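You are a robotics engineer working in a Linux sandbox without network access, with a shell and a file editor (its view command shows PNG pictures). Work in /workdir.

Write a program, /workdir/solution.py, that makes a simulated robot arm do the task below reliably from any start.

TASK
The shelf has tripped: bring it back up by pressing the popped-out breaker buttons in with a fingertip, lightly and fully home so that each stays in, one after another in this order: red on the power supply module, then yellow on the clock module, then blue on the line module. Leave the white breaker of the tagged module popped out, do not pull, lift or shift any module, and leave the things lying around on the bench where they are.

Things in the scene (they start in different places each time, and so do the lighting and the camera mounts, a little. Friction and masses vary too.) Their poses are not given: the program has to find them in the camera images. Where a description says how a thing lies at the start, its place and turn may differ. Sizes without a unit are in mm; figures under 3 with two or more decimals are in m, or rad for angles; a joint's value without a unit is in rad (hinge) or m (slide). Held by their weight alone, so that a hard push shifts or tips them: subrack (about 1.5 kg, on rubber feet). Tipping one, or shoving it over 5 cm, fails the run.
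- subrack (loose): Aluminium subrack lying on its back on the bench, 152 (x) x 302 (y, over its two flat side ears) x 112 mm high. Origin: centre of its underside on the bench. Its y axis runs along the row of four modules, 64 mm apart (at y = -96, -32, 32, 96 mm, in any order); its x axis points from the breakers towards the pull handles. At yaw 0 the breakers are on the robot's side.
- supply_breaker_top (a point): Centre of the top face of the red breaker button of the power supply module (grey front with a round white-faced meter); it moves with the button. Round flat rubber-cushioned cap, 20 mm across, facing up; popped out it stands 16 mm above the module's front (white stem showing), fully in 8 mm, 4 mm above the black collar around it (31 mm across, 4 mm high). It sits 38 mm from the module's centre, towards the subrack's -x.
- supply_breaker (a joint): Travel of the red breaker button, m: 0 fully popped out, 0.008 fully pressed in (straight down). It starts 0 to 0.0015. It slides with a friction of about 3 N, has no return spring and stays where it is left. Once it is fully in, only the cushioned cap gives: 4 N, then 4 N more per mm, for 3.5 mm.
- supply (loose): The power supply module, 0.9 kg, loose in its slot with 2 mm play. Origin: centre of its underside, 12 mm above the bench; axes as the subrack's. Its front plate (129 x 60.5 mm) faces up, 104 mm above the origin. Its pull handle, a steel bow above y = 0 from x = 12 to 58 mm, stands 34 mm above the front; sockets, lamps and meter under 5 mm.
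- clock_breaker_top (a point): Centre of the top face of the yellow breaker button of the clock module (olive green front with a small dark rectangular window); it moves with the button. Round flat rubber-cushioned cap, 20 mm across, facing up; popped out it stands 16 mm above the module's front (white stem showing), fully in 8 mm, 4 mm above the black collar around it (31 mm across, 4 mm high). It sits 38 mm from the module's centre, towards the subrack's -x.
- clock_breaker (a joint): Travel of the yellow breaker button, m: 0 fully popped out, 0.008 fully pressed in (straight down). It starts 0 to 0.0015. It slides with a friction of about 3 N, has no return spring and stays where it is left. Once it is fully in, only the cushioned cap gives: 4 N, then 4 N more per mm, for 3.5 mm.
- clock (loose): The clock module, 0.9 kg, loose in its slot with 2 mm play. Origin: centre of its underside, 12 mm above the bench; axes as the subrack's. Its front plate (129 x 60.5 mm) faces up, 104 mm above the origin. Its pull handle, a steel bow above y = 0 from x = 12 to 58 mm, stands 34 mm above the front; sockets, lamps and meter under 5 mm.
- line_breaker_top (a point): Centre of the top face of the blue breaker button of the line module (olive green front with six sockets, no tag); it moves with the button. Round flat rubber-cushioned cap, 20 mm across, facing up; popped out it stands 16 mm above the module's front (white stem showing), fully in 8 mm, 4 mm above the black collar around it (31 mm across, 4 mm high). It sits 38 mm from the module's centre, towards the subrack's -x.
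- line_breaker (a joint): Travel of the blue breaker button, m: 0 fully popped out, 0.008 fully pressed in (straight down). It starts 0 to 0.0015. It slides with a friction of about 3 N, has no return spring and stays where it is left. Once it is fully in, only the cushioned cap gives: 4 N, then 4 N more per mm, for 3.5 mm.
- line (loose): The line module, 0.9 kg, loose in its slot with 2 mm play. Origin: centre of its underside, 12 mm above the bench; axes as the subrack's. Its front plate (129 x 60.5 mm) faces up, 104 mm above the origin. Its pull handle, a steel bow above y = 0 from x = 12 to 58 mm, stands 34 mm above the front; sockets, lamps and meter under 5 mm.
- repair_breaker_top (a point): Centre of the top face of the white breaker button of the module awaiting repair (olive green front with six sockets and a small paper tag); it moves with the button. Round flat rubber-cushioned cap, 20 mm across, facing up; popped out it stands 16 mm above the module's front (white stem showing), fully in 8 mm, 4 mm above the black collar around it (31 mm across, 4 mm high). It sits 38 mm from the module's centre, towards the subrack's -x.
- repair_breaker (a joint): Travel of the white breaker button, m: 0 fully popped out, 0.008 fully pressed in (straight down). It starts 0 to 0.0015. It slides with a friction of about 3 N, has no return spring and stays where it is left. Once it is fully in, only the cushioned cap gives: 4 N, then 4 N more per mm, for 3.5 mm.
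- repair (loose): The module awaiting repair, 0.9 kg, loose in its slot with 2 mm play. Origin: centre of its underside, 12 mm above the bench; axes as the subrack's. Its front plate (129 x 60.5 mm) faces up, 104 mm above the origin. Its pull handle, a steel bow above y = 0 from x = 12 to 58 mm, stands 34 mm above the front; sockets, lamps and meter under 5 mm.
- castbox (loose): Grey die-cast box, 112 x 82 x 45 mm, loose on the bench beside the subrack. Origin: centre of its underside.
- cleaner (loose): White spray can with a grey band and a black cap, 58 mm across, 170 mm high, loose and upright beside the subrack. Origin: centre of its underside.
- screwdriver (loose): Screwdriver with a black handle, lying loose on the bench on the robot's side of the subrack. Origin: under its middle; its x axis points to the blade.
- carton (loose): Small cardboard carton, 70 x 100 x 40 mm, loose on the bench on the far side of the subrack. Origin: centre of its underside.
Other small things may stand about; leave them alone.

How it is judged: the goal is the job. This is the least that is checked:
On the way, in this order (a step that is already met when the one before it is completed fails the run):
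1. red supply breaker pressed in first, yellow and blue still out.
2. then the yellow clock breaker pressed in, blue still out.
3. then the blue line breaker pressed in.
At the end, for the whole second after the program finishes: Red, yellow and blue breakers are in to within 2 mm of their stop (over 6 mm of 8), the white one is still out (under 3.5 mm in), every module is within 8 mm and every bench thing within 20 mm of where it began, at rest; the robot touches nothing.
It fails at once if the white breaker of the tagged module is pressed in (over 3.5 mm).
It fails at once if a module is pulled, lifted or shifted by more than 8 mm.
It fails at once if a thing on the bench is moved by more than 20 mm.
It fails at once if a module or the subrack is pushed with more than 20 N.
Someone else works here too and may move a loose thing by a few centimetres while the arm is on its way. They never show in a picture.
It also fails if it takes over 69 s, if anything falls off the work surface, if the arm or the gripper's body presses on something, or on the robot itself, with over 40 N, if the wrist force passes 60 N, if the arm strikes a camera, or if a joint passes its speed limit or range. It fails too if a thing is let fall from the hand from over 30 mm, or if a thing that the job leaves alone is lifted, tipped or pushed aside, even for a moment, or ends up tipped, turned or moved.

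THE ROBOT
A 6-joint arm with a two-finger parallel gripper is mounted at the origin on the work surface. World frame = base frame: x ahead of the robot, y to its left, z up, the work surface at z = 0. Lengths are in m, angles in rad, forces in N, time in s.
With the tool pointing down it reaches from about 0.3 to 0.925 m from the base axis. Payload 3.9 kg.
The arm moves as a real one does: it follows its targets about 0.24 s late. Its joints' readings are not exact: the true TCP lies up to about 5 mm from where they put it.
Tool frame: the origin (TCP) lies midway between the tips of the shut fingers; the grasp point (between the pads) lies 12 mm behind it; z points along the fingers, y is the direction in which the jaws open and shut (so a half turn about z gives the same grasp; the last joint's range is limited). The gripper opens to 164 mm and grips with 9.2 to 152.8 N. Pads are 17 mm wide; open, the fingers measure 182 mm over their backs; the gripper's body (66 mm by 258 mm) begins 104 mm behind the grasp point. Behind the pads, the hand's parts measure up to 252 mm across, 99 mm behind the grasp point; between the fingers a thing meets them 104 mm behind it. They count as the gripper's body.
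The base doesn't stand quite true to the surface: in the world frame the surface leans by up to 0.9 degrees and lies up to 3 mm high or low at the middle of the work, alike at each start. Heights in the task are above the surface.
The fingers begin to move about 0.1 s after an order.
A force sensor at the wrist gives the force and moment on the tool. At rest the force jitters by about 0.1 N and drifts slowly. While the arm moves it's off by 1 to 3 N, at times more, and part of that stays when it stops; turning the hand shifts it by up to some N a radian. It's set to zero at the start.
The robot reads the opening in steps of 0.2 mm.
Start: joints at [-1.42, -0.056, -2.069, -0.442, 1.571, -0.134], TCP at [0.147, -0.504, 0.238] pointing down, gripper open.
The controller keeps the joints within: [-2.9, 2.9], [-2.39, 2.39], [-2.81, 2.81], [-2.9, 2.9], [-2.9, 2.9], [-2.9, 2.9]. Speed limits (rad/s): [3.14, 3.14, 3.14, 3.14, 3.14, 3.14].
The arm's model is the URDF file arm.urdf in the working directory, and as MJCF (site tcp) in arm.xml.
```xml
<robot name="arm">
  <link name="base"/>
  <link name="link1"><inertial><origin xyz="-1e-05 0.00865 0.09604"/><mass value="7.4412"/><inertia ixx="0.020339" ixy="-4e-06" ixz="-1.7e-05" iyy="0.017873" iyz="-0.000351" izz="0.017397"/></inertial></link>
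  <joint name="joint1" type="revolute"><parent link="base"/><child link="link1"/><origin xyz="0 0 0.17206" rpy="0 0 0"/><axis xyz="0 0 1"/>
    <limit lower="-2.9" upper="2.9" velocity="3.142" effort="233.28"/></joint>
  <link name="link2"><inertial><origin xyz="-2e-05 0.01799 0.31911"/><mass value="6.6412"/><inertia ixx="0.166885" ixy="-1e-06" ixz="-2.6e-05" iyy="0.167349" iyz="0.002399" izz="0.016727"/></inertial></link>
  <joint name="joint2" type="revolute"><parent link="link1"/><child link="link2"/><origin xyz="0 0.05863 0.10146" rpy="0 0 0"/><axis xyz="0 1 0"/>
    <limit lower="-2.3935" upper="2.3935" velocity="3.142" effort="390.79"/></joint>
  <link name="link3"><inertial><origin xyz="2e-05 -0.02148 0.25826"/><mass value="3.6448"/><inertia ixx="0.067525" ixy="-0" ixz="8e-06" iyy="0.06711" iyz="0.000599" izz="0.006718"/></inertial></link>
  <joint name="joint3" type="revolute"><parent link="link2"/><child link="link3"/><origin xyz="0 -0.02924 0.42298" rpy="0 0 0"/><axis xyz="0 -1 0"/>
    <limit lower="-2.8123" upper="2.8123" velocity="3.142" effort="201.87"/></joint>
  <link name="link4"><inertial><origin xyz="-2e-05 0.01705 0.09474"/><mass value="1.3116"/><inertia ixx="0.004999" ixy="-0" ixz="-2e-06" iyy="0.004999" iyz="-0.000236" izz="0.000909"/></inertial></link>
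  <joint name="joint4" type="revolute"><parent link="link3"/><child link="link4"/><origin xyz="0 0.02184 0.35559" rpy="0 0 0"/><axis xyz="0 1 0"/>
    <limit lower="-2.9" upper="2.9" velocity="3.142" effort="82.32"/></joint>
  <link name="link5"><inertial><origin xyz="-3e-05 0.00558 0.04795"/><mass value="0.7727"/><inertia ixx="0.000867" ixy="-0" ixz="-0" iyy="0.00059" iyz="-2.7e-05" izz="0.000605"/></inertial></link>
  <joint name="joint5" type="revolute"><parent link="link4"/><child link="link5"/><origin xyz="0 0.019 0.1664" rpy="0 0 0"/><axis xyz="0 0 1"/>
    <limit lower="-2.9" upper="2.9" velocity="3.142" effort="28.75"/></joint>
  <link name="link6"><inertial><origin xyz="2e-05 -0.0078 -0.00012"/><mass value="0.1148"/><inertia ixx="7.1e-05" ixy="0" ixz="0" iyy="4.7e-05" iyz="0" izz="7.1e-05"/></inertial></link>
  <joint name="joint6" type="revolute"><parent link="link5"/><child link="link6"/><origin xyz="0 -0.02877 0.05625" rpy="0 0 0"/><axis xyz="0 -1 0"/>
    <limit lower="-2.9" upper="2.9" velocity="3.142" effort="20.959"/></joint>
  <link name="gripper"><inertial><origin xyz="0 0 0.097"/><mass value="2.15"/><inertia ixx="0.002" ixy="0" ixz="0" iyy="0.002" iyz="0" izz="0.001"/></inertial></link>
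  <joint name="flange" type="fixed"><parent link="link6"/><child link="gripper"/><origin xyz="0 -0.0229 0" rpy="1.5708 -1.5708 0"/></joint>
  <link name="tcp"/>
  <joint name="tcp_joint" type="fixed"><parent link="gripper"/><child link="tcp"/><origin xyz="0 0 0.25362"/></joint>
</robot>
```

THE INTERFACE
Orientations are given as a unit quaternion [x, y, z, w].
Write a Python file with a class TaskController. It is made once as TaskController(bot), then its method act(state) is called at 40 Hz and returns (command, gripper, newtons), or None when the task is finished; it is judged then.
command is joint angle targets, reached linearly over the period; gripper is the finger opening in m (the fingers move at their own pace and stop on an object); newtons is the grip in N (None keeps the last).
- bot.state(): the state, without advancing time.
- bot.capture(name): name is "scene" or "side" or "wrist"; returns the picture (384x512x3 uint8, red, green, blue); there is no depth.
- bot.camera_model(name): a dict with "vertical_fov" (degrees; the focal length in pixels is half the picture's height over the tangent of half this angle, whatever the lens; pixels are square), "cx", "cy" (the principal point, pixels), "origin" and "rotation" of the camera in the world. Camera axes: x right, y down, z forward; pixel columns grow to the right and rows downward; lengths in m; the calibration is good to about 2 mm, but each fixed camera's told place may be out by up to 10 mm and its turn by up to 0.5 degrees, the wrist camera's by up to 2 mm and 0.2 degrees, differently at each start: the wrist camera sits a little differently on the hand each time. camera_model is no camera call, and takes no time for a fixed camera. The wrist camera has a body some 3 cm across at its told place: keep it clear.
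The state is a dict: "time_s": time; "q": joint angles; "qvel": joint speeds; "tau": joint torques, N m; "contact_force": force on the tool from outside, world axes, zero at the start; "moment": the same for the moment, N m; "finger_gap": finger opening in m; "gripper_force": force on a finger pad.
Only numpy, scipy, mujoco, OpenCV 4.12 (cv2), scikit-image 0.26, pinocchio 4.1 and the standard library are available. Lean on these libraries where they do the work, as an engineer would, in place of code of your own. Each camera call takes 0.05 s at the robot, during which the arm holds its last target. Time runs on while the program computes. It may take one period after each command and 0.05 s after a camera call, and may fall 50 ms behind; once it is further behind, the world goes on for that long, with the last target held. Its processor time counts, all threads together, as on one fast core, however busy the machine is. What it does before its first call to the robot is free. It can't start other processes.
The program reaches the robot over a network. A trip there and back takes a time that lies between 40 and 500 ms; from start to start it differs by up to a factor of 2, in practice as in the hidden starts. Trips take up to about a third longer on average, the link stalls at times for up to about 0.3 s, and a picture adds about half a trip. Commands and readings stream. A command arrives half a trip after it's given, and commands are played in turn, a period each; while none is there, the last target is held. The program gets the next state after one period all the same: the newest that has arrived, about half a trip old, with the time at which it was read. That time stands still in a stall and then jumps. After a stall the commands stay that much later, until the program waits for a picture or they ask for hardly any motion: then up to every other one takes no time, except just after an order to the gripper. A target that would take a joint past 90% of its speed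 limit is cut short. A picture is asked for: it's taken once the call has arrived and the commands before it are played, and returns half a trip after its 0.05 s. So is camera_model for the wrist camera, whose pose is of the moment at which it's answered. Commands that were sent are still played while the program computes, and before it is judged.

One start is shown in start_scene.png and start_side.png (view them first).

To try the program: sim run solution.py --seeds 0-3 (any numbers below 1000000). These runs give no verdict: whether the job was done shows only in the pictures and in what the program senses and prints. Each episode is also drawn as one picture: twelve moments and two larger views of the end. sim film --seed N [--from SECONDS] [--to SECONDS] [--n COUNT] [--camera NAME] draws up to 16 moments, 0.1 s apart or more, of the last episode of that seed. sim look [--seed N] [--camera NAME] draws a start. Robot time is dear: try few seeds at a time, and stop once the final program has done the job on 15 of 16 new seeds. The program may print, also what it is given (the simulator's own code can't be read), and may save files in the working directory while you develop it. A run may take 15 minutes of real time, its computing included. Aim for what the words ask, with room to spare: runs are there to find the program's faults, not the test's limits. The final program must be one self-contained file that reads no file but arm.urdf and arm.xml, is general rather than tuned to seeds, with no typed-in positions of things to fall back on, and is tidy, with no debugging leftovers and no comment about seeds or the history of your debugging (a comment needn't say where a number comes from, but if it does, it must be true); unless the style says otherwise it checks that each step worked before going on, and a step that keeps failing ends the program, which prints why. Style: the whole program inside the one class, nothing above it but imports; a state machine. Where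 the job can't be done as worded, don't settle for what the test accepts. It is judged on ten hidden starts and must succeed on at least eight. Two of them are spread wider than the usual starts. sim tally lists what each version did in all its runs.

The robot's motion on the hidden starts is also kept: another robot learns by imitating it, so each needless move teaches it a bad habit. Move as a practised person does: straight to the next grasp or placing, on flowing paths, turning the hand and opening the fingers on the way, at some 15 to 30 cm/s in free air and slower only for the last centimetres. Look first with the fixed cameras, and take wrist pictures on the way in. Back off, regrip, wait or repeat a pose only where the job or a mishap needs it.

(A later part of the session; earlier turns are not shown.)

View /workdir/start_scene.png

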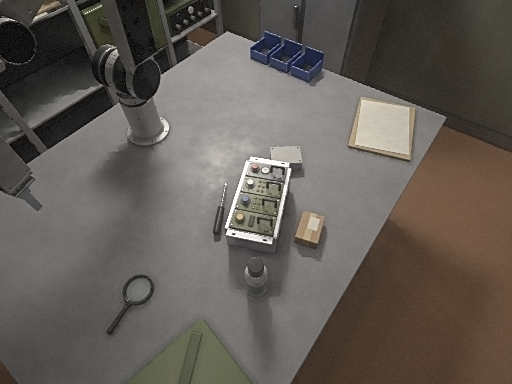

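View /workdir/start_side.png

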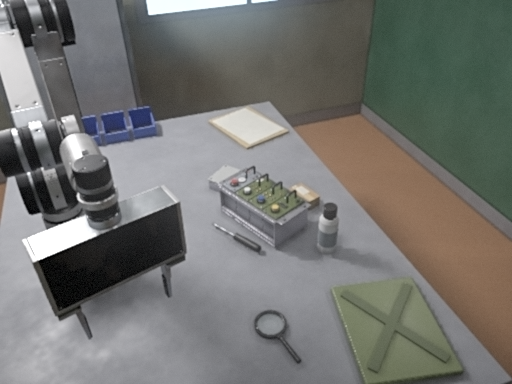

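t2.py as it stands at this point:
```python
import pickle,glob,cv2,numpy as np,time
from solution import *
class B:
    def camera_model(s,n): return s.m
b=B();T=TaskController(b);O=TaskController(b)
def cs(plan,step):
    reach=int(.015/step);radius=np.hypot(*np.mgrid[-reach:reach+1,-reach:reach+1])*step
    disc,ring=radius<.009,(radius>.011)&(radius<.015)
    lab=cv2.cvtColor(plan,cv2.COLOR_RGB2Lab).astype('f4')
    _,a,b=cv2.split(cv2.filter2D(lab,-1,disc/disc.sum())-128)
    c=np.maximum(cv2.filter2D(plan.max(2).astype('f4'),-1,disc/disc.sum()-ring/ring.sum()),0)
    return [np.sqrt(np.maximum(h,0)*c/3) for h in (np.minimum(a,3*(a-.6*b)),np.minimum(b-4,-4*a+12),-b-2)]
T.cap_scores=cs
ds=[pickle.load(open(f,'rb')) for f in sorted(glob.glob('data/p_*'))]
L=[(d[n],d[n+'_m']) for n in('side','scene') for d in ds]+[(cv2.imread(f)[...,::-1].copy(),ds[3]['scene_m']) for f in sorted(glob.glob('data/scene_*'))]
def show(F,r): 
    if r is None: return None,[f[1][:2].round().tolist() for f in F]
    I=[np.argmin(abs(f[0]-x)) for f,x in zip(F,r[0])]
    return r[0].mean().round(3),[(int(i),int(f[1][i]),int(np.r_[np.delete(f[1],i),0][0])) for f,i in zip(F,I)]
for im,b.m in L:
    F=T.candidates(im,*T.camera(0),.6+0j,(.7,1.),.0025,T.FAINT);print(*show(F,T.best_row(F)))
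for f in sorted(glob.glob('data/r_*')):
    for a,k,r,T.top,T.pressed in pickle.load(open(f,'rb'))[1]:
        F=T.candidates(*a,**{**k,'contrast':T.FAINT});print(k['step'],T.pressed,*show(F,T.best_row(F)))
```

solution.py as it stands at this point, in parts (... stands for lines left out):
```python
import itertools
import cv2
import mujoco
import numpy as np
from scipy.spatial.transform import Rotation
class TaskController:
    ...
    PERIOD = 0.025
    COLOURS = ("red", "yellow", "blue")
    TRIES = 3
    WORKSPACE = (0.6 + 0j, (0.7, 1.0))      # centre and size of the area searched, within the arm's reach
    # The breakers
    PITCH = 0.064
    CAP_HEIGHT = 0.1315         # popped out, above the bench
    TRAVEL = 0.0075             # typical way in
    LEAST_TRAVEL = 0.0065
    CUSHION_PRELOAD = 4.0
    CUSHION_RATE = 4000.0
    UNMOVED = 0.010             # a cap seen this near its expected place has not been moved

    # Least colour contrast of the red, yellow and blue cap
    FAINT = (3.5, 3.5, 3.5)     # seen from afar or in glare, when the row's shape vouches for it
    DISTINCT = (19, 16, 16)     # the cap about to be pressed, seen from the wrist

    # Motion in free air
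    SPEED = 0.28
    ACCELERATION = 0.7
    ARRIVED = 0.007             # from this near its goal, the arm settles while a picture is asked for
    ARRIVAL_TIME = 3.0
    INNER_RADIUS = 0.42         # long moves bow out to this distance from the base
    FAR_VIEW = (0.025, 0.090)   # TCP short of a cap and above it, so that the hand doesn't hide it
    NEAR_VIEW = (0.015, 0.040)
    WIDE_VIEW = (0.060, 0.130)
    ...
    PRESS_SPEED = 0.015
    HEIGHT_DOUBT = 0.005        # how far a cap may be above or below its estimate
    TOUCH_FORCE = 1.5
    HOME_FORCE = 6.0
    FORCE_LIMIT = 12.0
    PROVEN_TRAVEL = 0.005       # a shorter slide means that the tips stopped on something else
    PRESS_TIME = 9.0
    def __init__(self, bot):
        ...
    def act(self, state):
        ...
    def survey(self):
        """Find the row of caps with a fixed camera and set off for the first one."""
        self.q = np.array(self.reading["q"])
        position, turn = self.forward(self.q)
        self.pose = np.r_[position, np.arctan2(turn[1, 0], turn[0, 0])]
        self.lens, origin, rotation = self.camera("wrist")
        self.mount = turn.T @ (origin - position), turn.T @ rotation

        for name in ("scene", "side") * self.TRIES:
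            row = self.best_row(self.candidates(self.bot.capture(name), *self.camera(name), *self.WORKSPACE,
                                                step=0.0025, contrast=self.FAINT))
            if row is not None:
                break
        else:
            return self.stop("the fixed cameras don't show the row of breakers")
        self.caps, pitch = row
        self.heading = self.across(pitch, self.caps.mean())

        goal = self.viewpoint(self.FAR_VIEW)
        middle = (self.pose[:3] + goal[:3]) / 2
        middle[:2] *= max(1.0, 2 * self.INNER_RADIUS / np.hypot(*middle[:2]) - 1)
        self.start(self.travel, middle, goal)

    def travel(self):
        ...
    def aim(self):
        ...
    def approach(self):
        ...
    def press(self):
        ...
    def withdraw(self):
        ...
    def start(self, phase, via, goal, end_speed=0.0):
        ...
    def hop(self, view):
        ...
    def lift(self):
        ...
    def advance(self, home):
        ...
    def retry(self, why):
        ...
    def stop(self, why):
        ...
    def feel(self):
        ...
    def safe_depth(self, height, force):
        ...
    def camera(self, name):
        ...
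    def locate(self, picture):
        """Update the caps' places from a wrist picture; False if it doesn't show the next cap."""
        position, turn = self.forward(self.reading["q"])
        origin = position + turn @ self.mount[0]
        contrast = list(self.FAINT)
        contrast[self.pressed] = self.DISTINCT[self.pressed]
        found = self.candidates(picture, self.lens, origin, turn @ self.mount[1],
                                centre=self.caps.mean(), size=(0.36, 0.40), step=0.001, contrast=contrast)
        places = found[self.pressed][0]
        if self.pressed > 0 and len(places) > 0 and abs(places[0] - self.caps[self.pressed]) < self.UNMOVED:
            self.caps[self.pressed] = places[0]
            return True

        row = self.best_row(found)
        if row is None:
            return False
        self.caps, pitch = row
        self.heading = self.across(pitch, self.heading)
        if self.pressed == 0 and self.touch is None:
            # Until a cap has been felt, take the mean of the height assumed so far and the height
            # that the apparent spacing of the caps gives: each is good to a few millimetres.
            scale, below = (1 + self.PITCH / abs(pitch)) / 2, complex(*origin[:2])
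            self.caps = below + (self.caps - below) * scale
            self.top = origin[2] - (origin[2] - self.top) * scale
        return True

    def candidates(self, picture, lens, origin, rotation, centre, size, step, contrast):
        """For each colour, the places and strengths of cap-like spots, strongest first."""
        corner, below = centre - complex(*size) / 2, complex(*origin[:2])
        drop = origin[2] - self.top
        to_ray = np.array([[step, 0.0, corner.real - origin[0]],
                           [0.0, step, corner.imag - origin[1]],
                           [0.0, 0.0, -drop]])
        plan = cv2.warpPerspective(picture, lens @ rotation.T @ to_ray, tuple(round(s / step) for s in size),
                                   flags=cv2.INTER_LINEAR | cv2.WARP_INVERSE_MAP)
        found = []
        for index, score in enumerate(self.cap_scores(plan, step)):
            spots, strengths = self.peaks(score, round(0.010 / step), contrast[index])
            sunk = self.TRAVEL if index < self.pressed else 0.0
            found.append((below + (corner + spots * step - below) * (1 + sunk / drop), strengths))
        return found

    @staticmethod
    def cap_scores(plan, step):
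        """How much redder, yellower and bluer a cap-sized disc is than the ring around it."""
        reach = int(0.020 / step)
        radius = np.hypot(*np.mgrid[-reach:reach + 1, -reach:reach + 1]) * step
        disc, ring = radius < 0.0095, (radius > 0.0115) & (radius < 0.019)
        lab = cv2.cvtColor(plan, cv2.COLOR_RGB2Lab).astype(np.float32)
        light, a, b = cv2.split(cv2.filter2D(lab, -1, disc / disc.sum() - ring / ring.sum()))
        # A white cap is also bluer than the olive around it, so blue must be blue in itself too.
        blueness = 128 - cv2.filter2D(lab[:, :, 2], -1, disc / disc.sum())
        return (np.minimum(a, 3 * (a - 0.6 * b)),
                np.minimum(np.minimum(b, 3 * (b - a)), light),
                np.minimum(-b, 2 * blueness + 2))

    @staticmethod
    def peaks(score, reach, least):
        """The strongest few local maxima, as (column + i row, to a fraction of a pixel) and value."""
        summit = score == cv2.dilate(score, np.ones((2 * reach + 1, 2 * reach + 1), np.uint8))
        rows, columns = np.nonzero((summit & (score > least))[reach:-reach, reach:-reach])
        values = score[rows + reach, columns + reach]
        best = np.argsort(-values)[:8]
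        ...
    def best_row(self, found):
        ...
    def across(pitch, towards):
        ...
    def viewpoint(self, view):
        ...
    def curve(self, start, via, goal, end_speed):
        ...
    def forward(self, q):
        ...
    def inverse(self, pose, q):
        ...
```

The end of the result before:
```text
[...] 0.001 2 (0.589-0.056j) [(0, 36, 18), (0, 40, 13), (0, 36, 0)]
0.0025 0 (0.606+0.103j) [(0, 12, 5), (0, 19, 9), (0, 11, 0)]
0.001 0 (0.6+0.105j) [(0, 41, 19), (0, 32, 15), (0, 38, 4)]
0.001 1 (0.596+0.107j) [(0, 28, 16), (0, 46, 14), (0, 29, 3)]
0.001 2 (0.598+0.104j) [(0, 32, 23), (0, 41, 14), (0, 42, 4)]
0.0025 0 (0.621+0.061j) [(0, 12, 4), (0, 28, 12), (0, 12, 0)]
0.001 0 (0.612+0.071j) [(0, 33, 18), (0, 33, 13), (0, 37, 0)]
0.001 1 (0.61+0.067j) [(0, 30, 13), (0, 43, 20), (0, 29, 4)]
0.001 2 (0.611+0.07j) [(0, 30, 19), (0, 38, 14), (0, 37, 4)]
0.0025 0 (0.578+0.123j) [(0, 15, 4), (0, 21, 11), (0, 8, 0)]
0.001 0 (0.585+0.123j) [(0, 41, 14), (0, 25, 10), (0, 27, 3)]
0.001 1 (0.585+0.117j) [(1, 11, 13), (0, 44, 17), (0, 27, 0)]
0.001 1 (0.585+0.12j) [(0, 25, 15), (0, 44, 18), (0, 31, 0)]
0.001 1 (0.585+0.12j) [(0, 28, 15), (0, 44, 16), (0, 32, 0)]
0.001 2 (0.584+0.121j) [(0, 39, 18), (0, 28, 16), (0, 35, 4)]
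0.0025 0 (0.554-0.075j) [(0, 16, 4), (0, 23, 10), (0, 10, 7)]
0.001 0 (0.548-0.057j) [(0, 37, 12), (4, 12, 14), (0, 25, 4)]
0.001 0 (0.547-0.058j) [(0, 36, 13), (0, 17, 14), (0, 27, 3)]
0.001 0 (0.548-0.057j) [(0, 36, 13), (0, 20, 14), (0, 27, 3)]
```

```bash
cd /workdir; python - <<'E'
s=open('solution.py').read()
def rep(a,b):
    global s
    assert s.count(a)==1,a
    s=s.replace(a,b)
def between(a,b,new):
    global s
    i=s.index(a);j=s.index(b,i);s=s[:i]+new+s[j:]
rep("DISTINCT = (19, 16, 16) ","DISTINCT = (23, 23, 18) ")
rep("    UNMOVED = 0.010             # a cap seen this near its expected place has not been moved\n",
    "    LARGEST_SHIFT = 0.11        # of a cap from its expected place\n")
between("        contrast = list(self.FAINT)","        self.caps, pitch = row\n        self.heading = self.across(pitch, self.heading)",'''        found = self.candidates(picture, self.lens, origin, turn @ self.mount[1],
                                centre=self.caps.mean(), size=(0.36, 0.40), step=0.001)
        places, strengths = found[self.pressed]
        shifts = places - self.caps[self.pressed]
        likely = np.flatnonzero((strengths > self.DISTINCT[self.pressed]) & (np.abs(shifts) < self.LARGEST_SHIFT))
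        if len(likely) == 0:
            return False
        self.caps = self.caps + shifts[likely[0]]

        # The other two caps refine the row, unless glare hides them. They must keep their slots.
        found[self.pressed] = places[likely[:1]], strengths[likely[:1]]
        row = self.best_row(found)
        if row is None or np.abs(row[0] - self.caps).max() > self.PITCH / 2:
            return True
''')
rep("centre, size, step, contrast):","centre, size, step):")
rep("contrast[index])","self.FAINT)")
rep('''*self.WORKSPACE,
                                                step=0.0025, contrast=self.FAINT))''','''*self.WORKSPACE, step=0.0025))''')
rep('''            row = self.best_row(self.candidates(self.bot.capture(name), *self''','''            picture = self.bot.capture(name)
            row = self.best_row(self.candidates(picture, *self''')
between("    # Least colour contrast","    # Motion in free air",'''    # Least scores of a cap
    FAINT = 3.5                 # from afar or in glare, where the row's shape vouches for it
    DISTINCT = (23, 23, 18)     # by colour, for the cap about to be pressed

''')
between('        """How much redder',"    @staticmethod\n    def peaks",'''        """Maps of how much each spot of a plan view looks like the red, the yellow and the blue cap."""
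        reach = int(0.020 / step)
        radius = np.hypot(*np.mgrid[-reach:reach + 1, -reach:reach + 1]) * step
        disc, collar, ring = (mask / mask.sum() for mask in (
            radius < 0.0095, (radius > 0.011) & (radius < 0.015), (radius > 0.0115) & (radius < 0.019)))
        chroma = cv2.cvtColor(plan, cv2.COLOR_RGB2Lab)[:, :, 1:].astype(np.float32)
        chroma -= np.median(chroma[::4, ::4], axis=(0, 1))      # the grey bench shows the light's tint
        a, b = cv2.split(cv2.filter2D(chroma, -1, disc))
        a_step, b_step = cv2.split(cv2.filter2D(chroma, -1, disc - ring))
        brightness_step = cv2.filter2D(plan.max(axis=2).astype(np.float32), -1, disc - collar)

        red = np.minimum(a_step, 3 * (a_step - 0.6 * b_step))
        # The olive fronts are yellowish too, so the yellow cap is told by its black collar.
        yellow = np.sqrt(np.maximum(np.minimum(b - 4, 12 - 4 * a), 0) * np.maximum(brightness_step, 0) / 3)
        # The white cap is bluer than the olive around it, so the blue one must be blue in itself.
        blue = np.minimum(-b_step, 2 - 2 * b)
        return red, yellow, blue

''')
open('solution.py','w').write(s)
s=open('t2.py').read()
s=s.replace("T.cap_scores=cs","").replace(",.0025,T.FAINT)",",.0025)").replace("**{**k,'contrast':T.FAINT}","**{x:k[x] for x in k if x!='contrast'}")
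open('t2.py','w').write(s)
E
python t2.py
```

```text
(0.581-0.001j) [(0, 11, 4), (0, 25, 10), (0, 15, 4)]
(0.557-0.106j) [(0, 7, 0), (0, 9, 9), (0, 10, 3)]
(0.601-0.15j) [(0, 11, 4), (0, 19, 8), (0, 13, 3)]
(0.556-0.086j) [(0, 4, 3), (0, 14, 8), (0, 11, 3)]
(0.589+0.014j) [(0, 14, 4), (0, 28, 12), (0, 17, 4)]
(0.561-0.092j) [(0, 12, 4), (0, 21, 10), (0, 14, 0)]
(0.604-0.139j) [(0, 12, 4), (0, 20, 8), (0, 12, 0)]
(0.548-0.087j) [(0, 11, 5), (0, 23, 10), (0, 16, 0)]
(0.536-0.033j) [(0, 10, 3), (0, 20, 10), (0, 13, 0)]
(0.518+0.081j) [(0, 9, 3), (0, 21, 8), (0, 13, 0)]
(0.563+0.102j) [(0, 10, 3), (0, 20, 6), (0, 12, 0)]
(0.551+0.022j) [(0, 13, 3), (0, 22, 7), (0, 14, 0)]
(0.543-0.149j) [(0, 12, 0), (0, 18, 9), (0, 12, 0)]
(0.545+0.127j) [(0, 10, 4), (0, 26, 8), (0, 15, 4)]
(0.433+0.064j) [(0, 12, 3), (0, 19, 6), (0, 13, 3)]
(0.561-0.027j) [(0, 11, 3), (0, 18, 9), (0, 11, 0)]
(0.506+0.018j) [(0, 11, 4), (0, 23, 9), (0, 15, 0)]
(0.536+0.072j) [(0, 9, 3), (0, 19, 10), (0, 12, 0)]
(0.485-0.092j) [(0, 12, 4), (0, 23, 10), (0, 15, 0)]
(0.5+0.02j) [(0, 10, 0), (0, 20, 9), (0, 10, 3)]
(0.522-0.15j) [(0, 7, 4), (0, 22, 9), (0, 14, 0)]
(0.494+0.001j) [(0, 9, 3), (0, 18, 8), (0, 13, 0)]
(0.587-0.058j) [(0, 11, 5), (0, 22, 10), (0, 16, 0)]
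(0.596-0.175j) [(0, 15, 4), (0, 20, 10), (0, 15, 0)]
(0.589-0.074j) [(0, 15, 4), (0, 25, 11), (0, 13, 3)]
(0.594-0.125j) [(0, 14, 5), (0, 24, 11), (0, 17, 0)]
(0.532+0.046j) [(0, 9, 0), (0, 17, 8), (0, 7, 0)]
(0.497-0j) [(0, 11, 3), (0, 22, 10), (0, 13, 0)]
(0.501+0.007j) [(0, 12, 5), (0, 23, 8), (0, 17, 0)]
(0.567-0.015j) [(0, 10, 4), (0, 20, 10), (0, 14, 0)]
(0.441+0.104j) [(0, 8, 3), (0, 22, 9), (0, 12, 0)]
(0.438+0.038j) [(0, 6, 3), (0, 20, 7), (0, 12, 0)]
(0.557-0.009j) [(0, 9, 4), (0, 12, 9), (0, 12, 0)]
(0.528+0.028j) [(0, 11, 0), (0, 23, 9), (0, 12, 0)]
(0.57-0.113j) [(0, 14, 4), (0, 26, 8), (0, 16, 3)]
(0.636-0.124j) [(0, 13, 3), (0, 20, 8), (0, 13, 0)]
(0.62-0.101j) [(0, 13, 5), (0, 26, 11), (0, 17, 3)]
(0.474+0.093j) [(0, 8, 3), (0, 18, 8), (0, 11, 0)]
0.0025 0 (0.604-0.139j) [(0, 12, 3), (0, 20, 8), (0, 12, 0)]
0.001 0 (0.607-0.137j) [(0, 38, 15), (0, 40, 12), (0, 45, 7)]
0.001 1 (0.605-0.14j) [(0, 39, 13), (0, 43, 14), (0, 40, 7)]
0.001 2 (0.604-0.136j) [(0, 34, 15), (0, 37, 12), (0, 46, 7)]
0.0025 0 (0.589+0.014j) [(0, 14, 4), (0, 28, 12), (0, 17, 4)]
0.001 0 (0.578+0.024j) [(0, 34, 14), (0, 40, 11), (0, 45, 7)]
0.001 1 (0.579+0.02j) [(0, 39, 14), (0, 44, 17), (0, 46, 7)]
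0.001 2 (0.577+0.023j) [(0, 36, 14), (0, 42, 16), (0, 45, 7)]
0.0025 0 (0.548-0.087j) [(0, 11, 5), (0, 23, 10), (0, 16, 0)]
0.001 0 (0.545-0.087j) [(0, 37, 16), (0, 42, 14), (0, 48, 8)]
0.001 1 (0.543-0.092j) [(0, 38, 17), (0, 44, 16), (0, 50, 8)]
0.001 2 (0.544-0.092j) [(0, 33, 18), (0, 41, 17), (0, 52, 11)]
0.0025 0 (0.467-0.162j) [(0, 15, 4), (0, 23, 12), (0, 15, 3)]
0.001 0 (0.462-0.146j) [(0, 31, 11), (0, 36, 12), (0, 37, 5)]
0.001 1 (0.459-0.144j) [(0, 27, 11), (0, 42, 12), (0, 36, 5)]
0.001 2 (0.459-0.147j) [(0, 29, 12), (0, 41, 10), (0, 38, 5)]
0.0025 0 (0.575-0.029j) [(0, 11, 0), (0, 23, 7), (0, 10, 3)]
0.001 0 (0.581-0.028j) [(0, 33, 6), (0, 37, 15), (0, 25, 8)]
0.001 1 (0.578-0.026j) [(0, 27, 7), (0, 40, 14), (0, 31, 6)]
0.001 2 (0.578-0.024j) [(0, 35, 15), (0, 40, 13), (0, 47, 6)]
0.0025 0 (0.6-0.06j) [(0, 10, 0), (0, 26, 11), (0, 10, 0)]
0.001 0 (0.592-0.058j) [(0, 35, 11), (0, 38, 14), (0, 39, 7)]
0.001 1 (0.589-0.06j) [(0, 34, 10), (0, 38, 14), (0, 39, 7)]
0.001 2 (0.589-0.057j) [(0, 34, 14), (0, 38, 13), (0, 45, 7)]
0.0025 0 (0.606+0.102j) [(0, 10, 0), (0, 17, 8), (0, 11, 3)]
0.001 0 (0.6+0.105j) [(0, 38, 15), (0, 31, 14), (0, 47, 7)]
0.001 1 (0.596+0.107j) [(0, 28, 14), (0, 44, 13), (0, 40, 6)]
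0.001 2 (0.598+0.104j) [(0, 31, 17), (0, 39, 14), (0, 52, 7)]
0.0025 0 (0.621+0.061j) [(0, 9, 3), (0, 26, 11), (0, 12, 0)]
0.001 0 (0.612+0.071j) [(0, 30, 13), (0, 32, 12), (0, 46, 6)]
0.001 1 (0.61+0.067j) [(0, 28, 10), (0, 41, 19), (0, 36, 6)]
0.001 2 (0.611+0.07j) [(0, 27, 14), (0, 36, 15), (0, 46, 6)]
0.0025 0 (0.578+0.122j) [(0, 7, 0), (0, 19, 8), (0, 8, 0)]
0.001 0 (0.585+0.123j) [(0, 38, 12), (0, 23, 9), (0, 37, 7)]
0.001 1 (0.585+0.116j) [(1, 8, 10), (0, 42, 14), (0, 35, 4)]
0.001 1 (0.585+0.119j) [(0, 19, 12), (0, 42, 16), (0, 38, 5)]
0.001 1 (0.585+0.12j) [(0, 22, 12), (0, 42, 13), (0, 39, 5)]
0.001 2 (0.584+0.121j) [(0, 36, 15), (0, 24, 12), (0, 45, 7)]
0.0025 0 (0.555-0.075j) [(0, 14, 4), (0, 20, 9), (0, 13, 3)]
0.001 0 (0.548-0.057j) [(0, 34, 9), (4, 11, 13), (0, 34, 7)]
0.001 0 (0.547-0.057j) [(0, 32, 10), (0, 17, 14), (0, 36, 7)]
0.001 0 (0.548-0.057j) [(0, 31, 10), (0, 19, 13), (0, 36, 6)]
```

```bash
cd /workdir; python - <<'E'
s=open('solution.py').read()
a='''            scale, below = (1 + self.PITCH / abs(pitch)) / 2, complex(*origin[:2])
            self.caps = below + (self.caps - below) * scale
            self.top = origin[2] - (origin[2] - self.top) * scale
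'''
assert a in s
s=s.replace(a,'''            below, drop = complex(*origin[:2]), origin[2] - self.top
            lower = np.clip(drop * (self.PITCH / abs(pitch) - 1) / 2, -self.HEIGHT_DOUBT, self.HEIGHT_DOUBT)
            self.caps = below + (self.caps - below) * (1 + lower / drop)
            self.top -= lower
''')
open('solution.py','w').write(s)
E
sim run solution.py --seeds 5003 | grep -v drawn; sim run solution.py --seeds 6000-6007 | grep -v -e drawn -e printed
```

```text
seed 5003: ran (16.77 s)
  peaks (forces smoothed over 0.04 s; joint_speed as a share of its limit): {'wrist_N': 9.09, 'joint_speed': 0.18}
  printed:
    red: seen 19.5 mm from where it was expected
    red: home after sliding 7.8 mm
    yellow: seen 4.0 mm from where it was expected
    yellow: home after sliding 7.9 mm
    blue: seen 1.8 mm from where it was expected
    blue: home after sliding 7.8 mm
    all three breakers are in
1 run
seed 6000: ran (17.73 s, 0.05 s of it while the program computed)
  peaks (forces smoothed over 0.04 s; joint_speed as a share of its limit): {'wrist_N': 8.86, 'joint_speed': 0.2}
    red: seen 9.4 mm from where it was expected
    red: home after sliding 7.3 mm
    yellow: seen 1.9 mm from where it was expected
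    yellow: home after sliding 7.5 mm
    blue: seen 4.0 mm from where it was expected
    blue: home after sliding 7.8 mm
    all three breakers are in
seed 6001: ran (19.58 s)
  peaks (forces smoothed over 0.04 s; joint_speed as a share of its limit): {'wrist_N': 10.4, 'joint_speed': 0.22}
    red: seen 11.8 mm from where it was expected
    red: home after sliding 8.1 mm
    yellow: seen 3.2 mm from where it was expected
    yellow: home after sliding 7.6 mm
    blue: seen 2.4 mm from where it was expected
    blue: home after sliding 7.2 mm
    all three breakers are in
seed 6002: ran (16.94 s)
  peaks (forces smoothed over 0.04 s; joint_speed as a share of its limit): {'wrist_N': 9.17, 'joint_speed': 0.21}
    red: seen 13.9 mm from where it was expected
    red: home after sliding 7.5 mm
    yellow: seen 1.7 mm from where it was expected
    yellow: home after sliding 8.5 mm
    blue: seen 3.0 mm from where it was expected
    blue: home after sliding 7.9 mm
    all three breakers are in
seed 6003: ran (19.03 s, 0.05 s of it while the program computed)
  peaks (forces smoothed over 0.04 s; joint_speed as a share of its limit): {'wrist_N': 10.39, 'joint_speed': 0.21}
    red: seen 11.6 mm from where it was expected
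    red: home after sliding 7.5 mm
    yellow: seen 2.7 mm from where it was expected
    yellow: home after sliding 8.3 mm
    blue: seen 2.0 mm from where it was expected
    blue: home after sliding 7.6 mm
    all three breakers are in
seed 6004: ran (16.17 s)
  peaks (forces smoothed over 0.04 s; joint_speed as a share of its limit): {'wrist_N': 9.62, 'joint_speed': 0.21}
    red: seen 9.7 mm from where it was expected
    red: home after sliding 7.2 mm
    yellow: seen 1.8 mm from where it was expected
    yellow: home after sliding 7.6 mm
    blue: seen 1.5 mm from where it was expected
    blue: home after sliding 7.4 mm
    all three breakers are in
seed 6005: ran (16.17 s)
  peaks (forces smoothed over 0.04 s; joint_speed as a share of its limit): {'wrist_N': 9.4, 'joint_speed': 0.21}
    red: seen 7.1 mm from where it was expected
    red: home after sliding 7.5 mm
    yellow: seen 1.7 mm from where it was expected
    yellow: home after sliding 8.1 mm
    blue: seen 4.4 mm from where it was expected
    blue: home after sliding 7.3 mm
    all three breakers are in
seed 6006: ran (15.57 s, 0.05 s of it while the program computed)
  peaks (forces smoothed over 0.04 s; joint_speed as a share of its limit): {'wrist_N': 8.91, 'joint_speed': 0.19}
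    red: seen 13.0 mm from where it was expected
    red: home after sliding 7.5 mm
    yellow: seen 2.1 mm from where it was expected
    yellow: home after sliding 7.5 mm
    blue: seen 1.7 mm from where it was expected
    blue: home after sliding 7.2 mm
    all three breakers are in
seed 6007: ran (18.17 s)
  peaks (forces smoothed over 0.04 s; joint_speed as a share of its limit): {'wrist_N': 9.98, 'joint_speed': 0.21}
    red: seen 1.8 mm from where it was expected
    red: home after sliding 8.0 mm
    yellow: seen 1.4 mm from where it was expected
    yellow: home after sliding 6.8 mm
    blue: seen 3.1 mm from where it was expected
    blue: home after sliding 7.2 mm
    all three breakers are in
8 run
```

```bash
cd /workdir; sim run solution.py --seeds 6008-6015 | grep -v -e printed; sim tally | tail -30
```

```text
seed 6008: ran (16.22 s)
  peaks (forces smoothed over 0.04 s; joint_speed as a share of its limit): {'wrist_N': 9.97, 'joint_speed': 0.21}
    red: seen 2.5 mm from where it was expected
    red: home after sliding 8.2 mm
    yellow: seen 1.5 mm from where it was expected
    yellow: home after sliding 7.7 mm
    blue: seen 3.6 mm from where it was expected
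    blue: home after sliding 7.3 mm
    all three breakers are in
seed 6009: ran (16.18 s)
  peaks (forces smoothed over 0.04 s; joint_speed as a share of its limit): {'wrist_N': 10.33, 'joint_speed': 0.21}
    red: seen 6.5 mm from where it was expected
    red: home after sliding 7.6 mm
    yellow: seen 3.9 mm from where it was expected
    yellow: home after sliding 7.8 mm
    blue: seen 2.4 mm from where it was expected
    blue: home after sliding 8.1 mm
    all three breakers are in
seed 6010: ran (16.07 s, 0.1 s of it while the program computed)
  peaks (forces smoothed over 0.04 s; joint_speed as a share of its limit): {'wrist_N': 8.97, 'joint_speed': 0.2}
    red: seen 6.3 mm from where it was expected
    red: home after sliding 8.1 mm
    yellow: seen 2.0 mm from where it was expected
    yellow: home after sliding 8.3 mm
    blue: seen 1.1 mm from where it was expected
    blue: home after sliding 7.9 mm
    all three breakers are in
seed 6011: ran (18.34 s, 0.1 s of it while the program computed)
  peaks (forces smoothed over 0.04 s; joint_speed as a share of its limit): {'wrist_N': 9.14, 'joint_speed': 0.19}
    red: seen 6.3 mm from where it was expected
    red: home after sliding 8.0 mm
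    yellow: seen 0.6 mm from where it was expected
    yellow: home after sliding 7.6 mm
    blue: seen 0.3 mm from where it was expected
    blue: home after sliding 7.0 mm
    all three breakers are in
seed 6012: ran (18.71 s)
  peaks (forces smoothed over 0.04 s; joint_speed as a share of its limit): {'wrist_N': 9.79, 'joint_speed': 0.21}
    red: seen 5.4 mm from where it was expected
    red: home after sliding 6.9 mm
    yellow: seen 2.1 mm from where it was expected
    yellow: home after sliding 8.5 mm
    blue: seen 1.8 mm from where it was expected
    blue: home after sliding 7.4 mm
    all three breakers are in
seed 6013: ran (18.19 s)
  peaks (forces smoothed over 0.04 s; joint_speed as a share of its limit): {'wrist_N': 9.14, 'joint_speed': 0.21}
    red: seen 3.2 mm from where it was expected
    red: home after sliding 7.7 mm
    yellow: seen 1.1 mm from where it was expected
    yellow: home after sliding 7.6 mm
    blue: seen 1.1 mm from where it was expected
    blue: home after sliding 9.0 mm
    all three breakers are in
seed 6014: ran (16.77 s)
  peaks (forces smoothed over 0.04 s; joint_speed as a share of its limit): {'wrist_N': 9.38, 'joint_speed': 0.22}
    red: seen 10.2 mm from where it was expected
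    red: home after sliding 7.1 mm
    yellow: seen 2.8 mm from where it was expected
    yellow: home after sliding 8.2 mm
    blue: seen 2.1 mm from where it was expected
    blue: home after sliding 8.4 mm
    all three breakers are in
seed 6015: ran (17.07 s)
  peaks (forces smoothed over 0.04 s; joint_speed as a share of its limit): {'wrist_N': 9.16, 'joint_speed': 0.2}
    red: seen 19.3 mm from where it was expected
    red: home after sliding 8.0 mm
    yellow: seen 2.9 mm from where it was expected
    yellow: home after sliding 7.3 mm
    blue: seen 1.6 mm from where it was expected
    blue: home after sliding 7.4 mm
    all three breakers are in
seed 6008 drawn, picture: /workdir/pics/film_53_6008.png
seed 6009 drawn, picture: /workdir/pics/film_53_6009.png
seed 6010 drawn, picture: /workdir/pics/film_53_6010.png
seed 6011 drawn, picture: /workdir/pics/film_53_6011.png
seed 6012 drawn, picture: /workdir/pics/film_53_6012.png
seed 6013 drawn, picture: /workdir/pics/film_53_6013.png
seed 6014 drawn, picture: /workdir/pics/film_53_6014.png
seed 6015 drawn, picture: /workdir/pics/film_53_6015.png
8 run
version 1, probe.py: 4 runs, on seeds 0-3; peak wrist force 0 N, highest fall 0 mm, largest shift of a thing to be left alone 0 mm
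version 2, probe.py: 3 runs, on seeds 0-2; peak wrist force 1 N, highest fall 0 mm, largest shift of a thing to be left alone 0 mm
version 3, dbg.py: 3 runs, on seeds 0-2; peak wrist force 9 N, highest fall 0 mm, largest shift of a thing to be left alone 0 mm
version 4, dbg.py: 6 runs, on seeds 100-105; peak wrist force 10 N, highest fall 0 mm, largest shift of a thing to be left alone 1 mm
version 5, dbg.py: 3 runs, on seeds 200-202; peak wrist force 11 N, highest fall 0 mm, largest shift of a thing to be left alone 0 mm
version 6, dbg.py: 2 runs, on seeds 203-204; peak wrist force 10 N, highest fall 0 mm, largest shift of a thing to be left alone 1 mm
version 7, dbg.py: 3 runs, on seeds 205-207; peak wrist force 11 N, highest fall 0 mm, largest shift of a thing to be left alone 0 mm
version 8, dbg.py: 3 runs, on seeds 205-207; peak wrist force 11 N, highest fall 0 mm, largest shift of a thing to be left alone 0 mm
version 9, solution.py: 8 runs, on seeds 5000-5007; peak wrist force 10 N, highest fall 0 mm, largest shift of a thing to be left alone 0 mm
version 10, dbg.py: 1 runs, on seeds 5003; peak wrist force 2 N, highest fall 0 mm, largest shift of a thing to be left alone 0 mm
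version 11, solution.py as it stands: 17 runs, on seeds 5003,6000-6015; peak wrist force 10 N, highest fall 0 mm, largest shift of a thing to be left alone 1 mm
```

```bash
cd /workdir; python -c "
import cv2,glob,numpy as np
I=[cv2.imread(glob.glob('pics/film_*_%d.png'%s)[0])[675:]for s in range(6000,6016)]
I=[i[70:270,:600] for i in I]+[I[0][70:270,:600]*0]*2
cv2.imwrite('o.png',np.vstack([np.hstack(I[i:i+3]) for i in range(0,18,3)]))"; sim film --seed 6015 --n 16 --camera side; sed -n '/def locate/,/def candidates/p' solution.py; awk 'length>120' solution.py
```

View /workdir/o.png

View /workdir/pics/film_53_6015.png

```text
picture: /workdir/pics/part_0_6015.png
    def locate(self, picture):
        """Update the caps' places from a wrist picture; False if it doesn't show the next cap."""
        position, turn = self.forward(self.reading["q"])
        origin = position + turn @ self.mount[0]
        found = self.candidates(picture, self.lens, origin, turn @ self.mount[1],
                                centre=self.caps.mean(), size=(0.36, 0.40), step=0.001)
        places, strengths = found[self.pressed]
        shifts = places - self.caps[self.pressed]
        likely = np.flatnonzero((strengths > self.DISTINCT[self.pressed]) & (np.abs(shifts) < self.LARGEST_SHIFT))
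        if len(likely) == 0:
            return False
        self.caps = self.caps + shifts[likely[0]]

        # The other two caps refine the row, unless glare hides them. They must keep their slots.
        found[self.pressed] = places[likely[:1]], strengths[likely[:1]]
        row = self.best_row(found)
        if row is None or np.abs(row[0] - self.caps).max() > self.PITCH / 2:
            return True
        self.caps, pitch = row
        self.heading = self.across(pitch, self.heading)
        if self.pressed == 0 and self.touch is None:
            # Until a cap has been felt, take the mean of the height assumed so far and the height
            # that the apparent spacing of the caps gives: each is good to a few millimetres.
            below, drop = complex(*origin[:2]), origin[2] - self.top
            lower = np.clip(drop * (self.PITCH / abs(pitch) - 1) / 2, -self.HEIGHT_DOUBT, self.HEIGHT_DOUBT)
            self.caps = below + (self.caps - below) * (1 + lower / drop)
            self.top -= lower
        return True

    def candidates(self, picture, lens, origin, rotation, centre, size, step):
```

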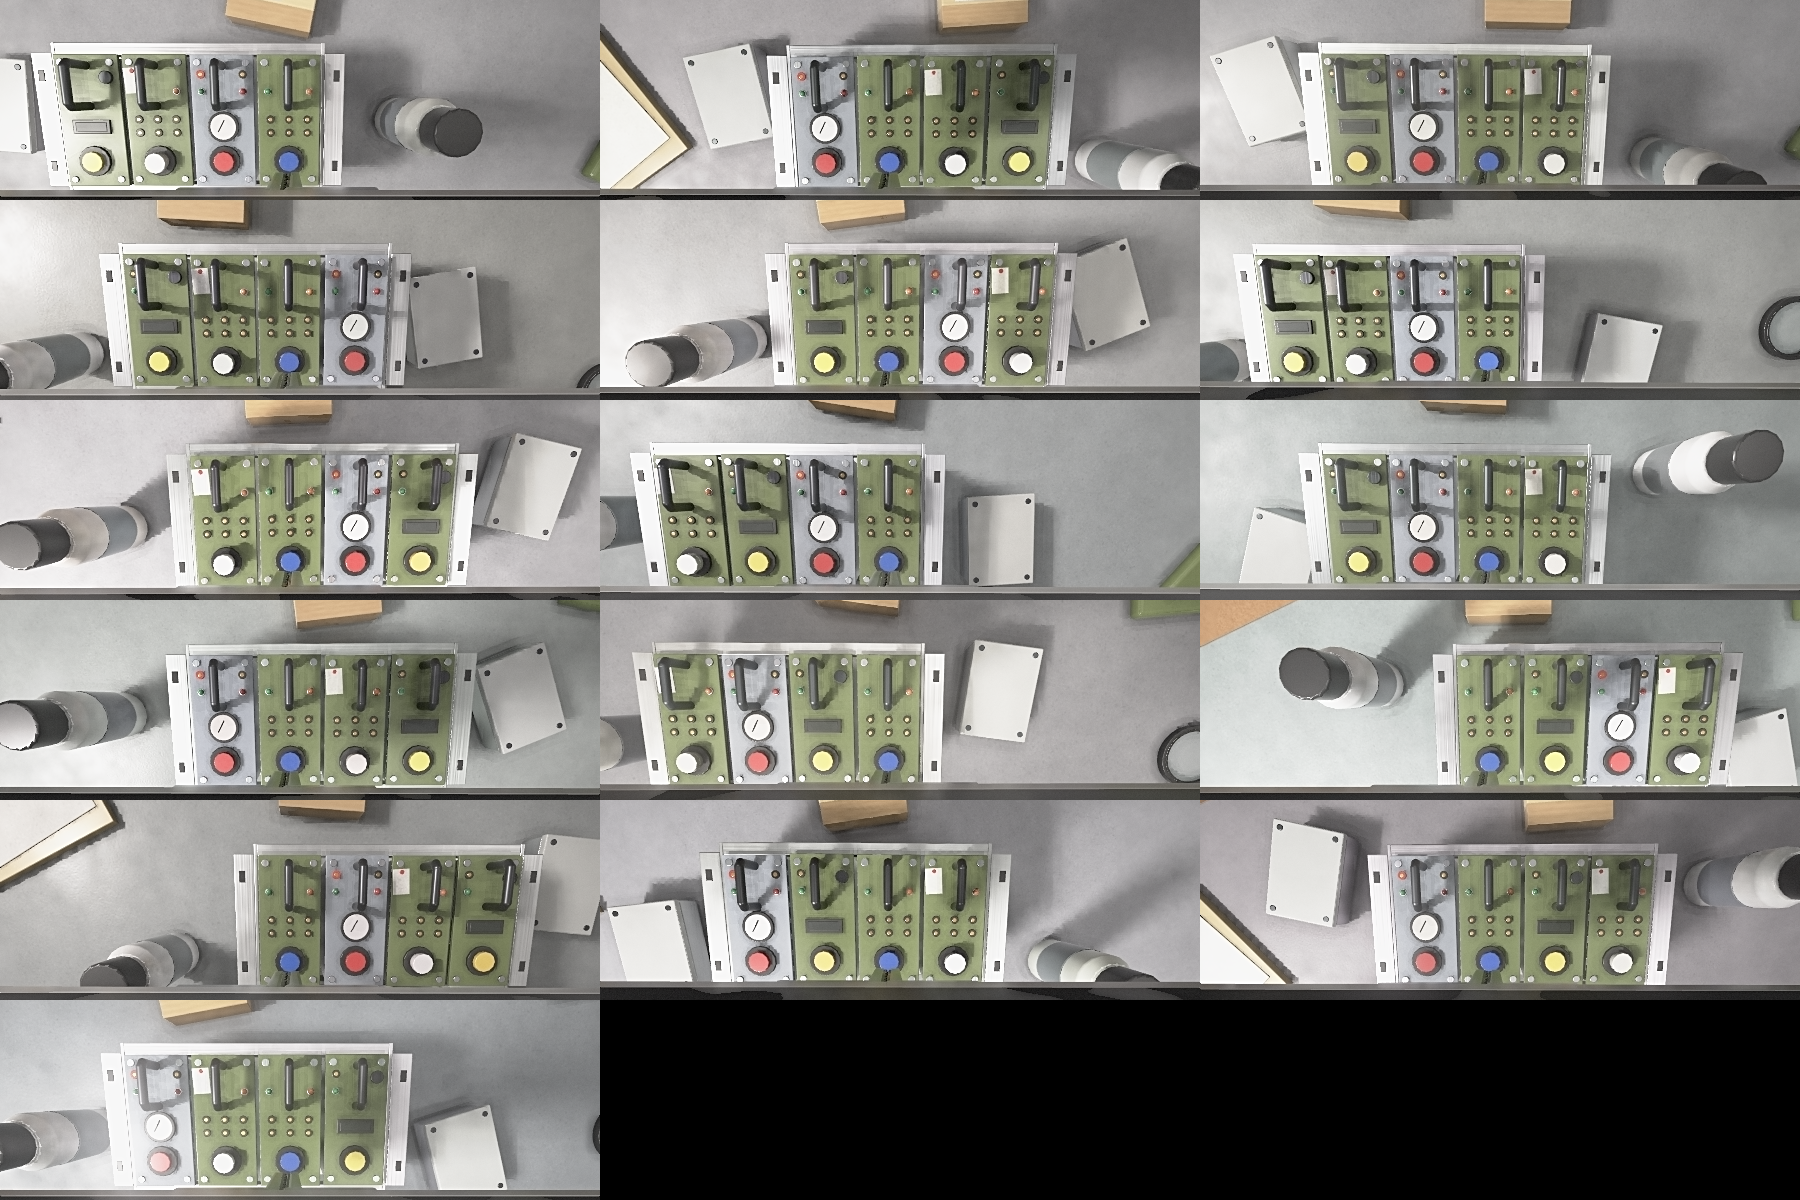

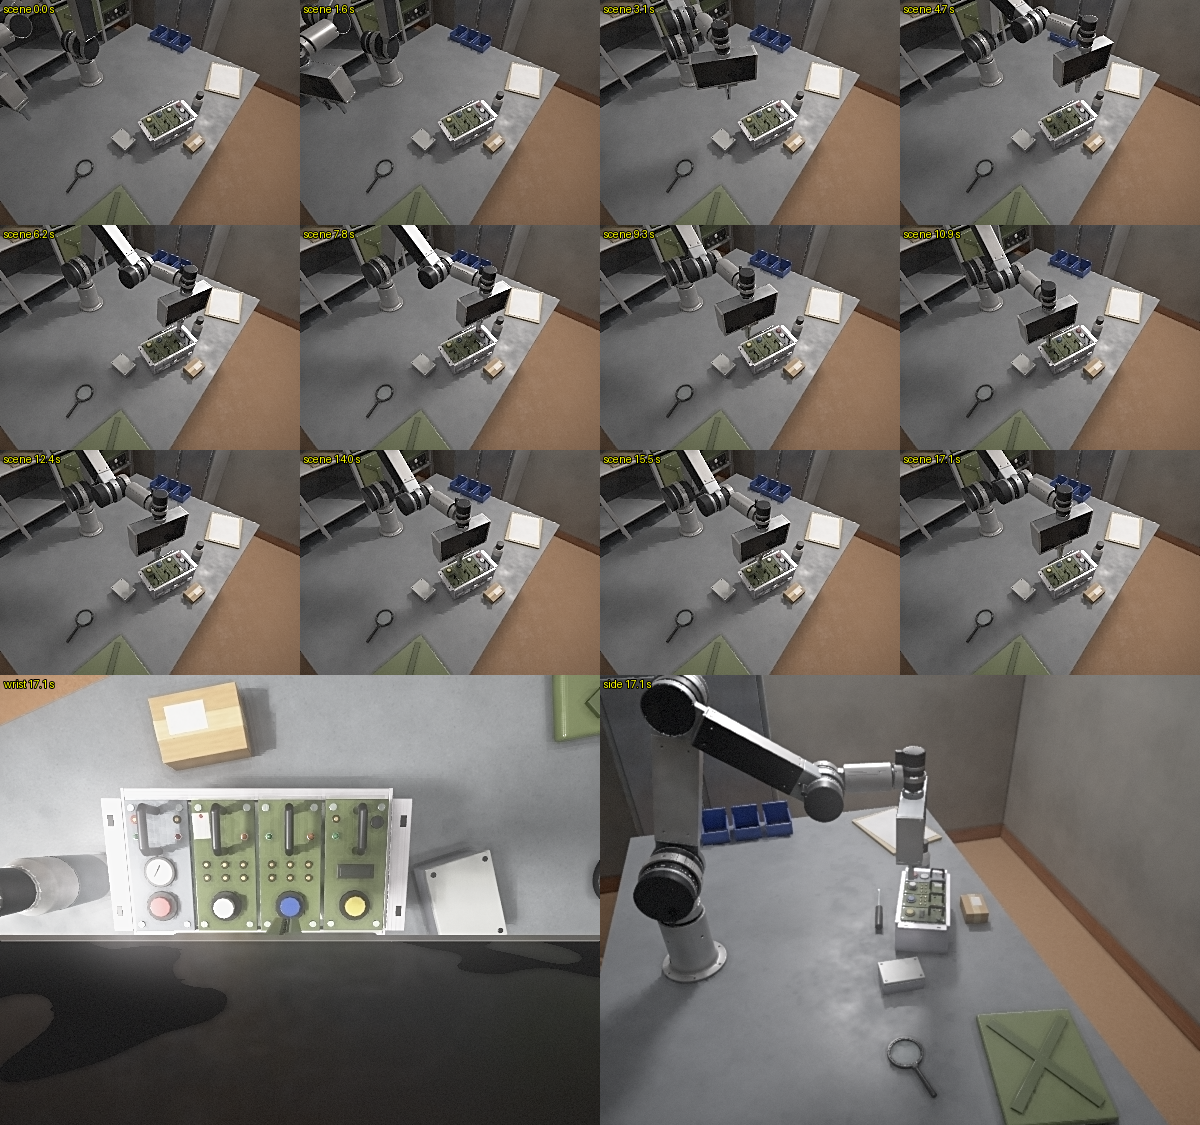

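```bash
cd /workdir; rm -rf data __pycache__ a.py f.py g.py l.py t.py t2.py v.py w.py dbg.py dbg_tail.py probe.py o.png o2.png; ls; sim tally solution.py | tail -1
```

```text
arm.urdf
arm.xml
pics
solution.py
start_scene.png
start_side.png
version 11, solution.py as it stands: 17 runs, on seeds 5003,6000-6015; peak wrist force 10 N, highest fall 0 mm, largest shift of a thing to be left alone 1 mm
```

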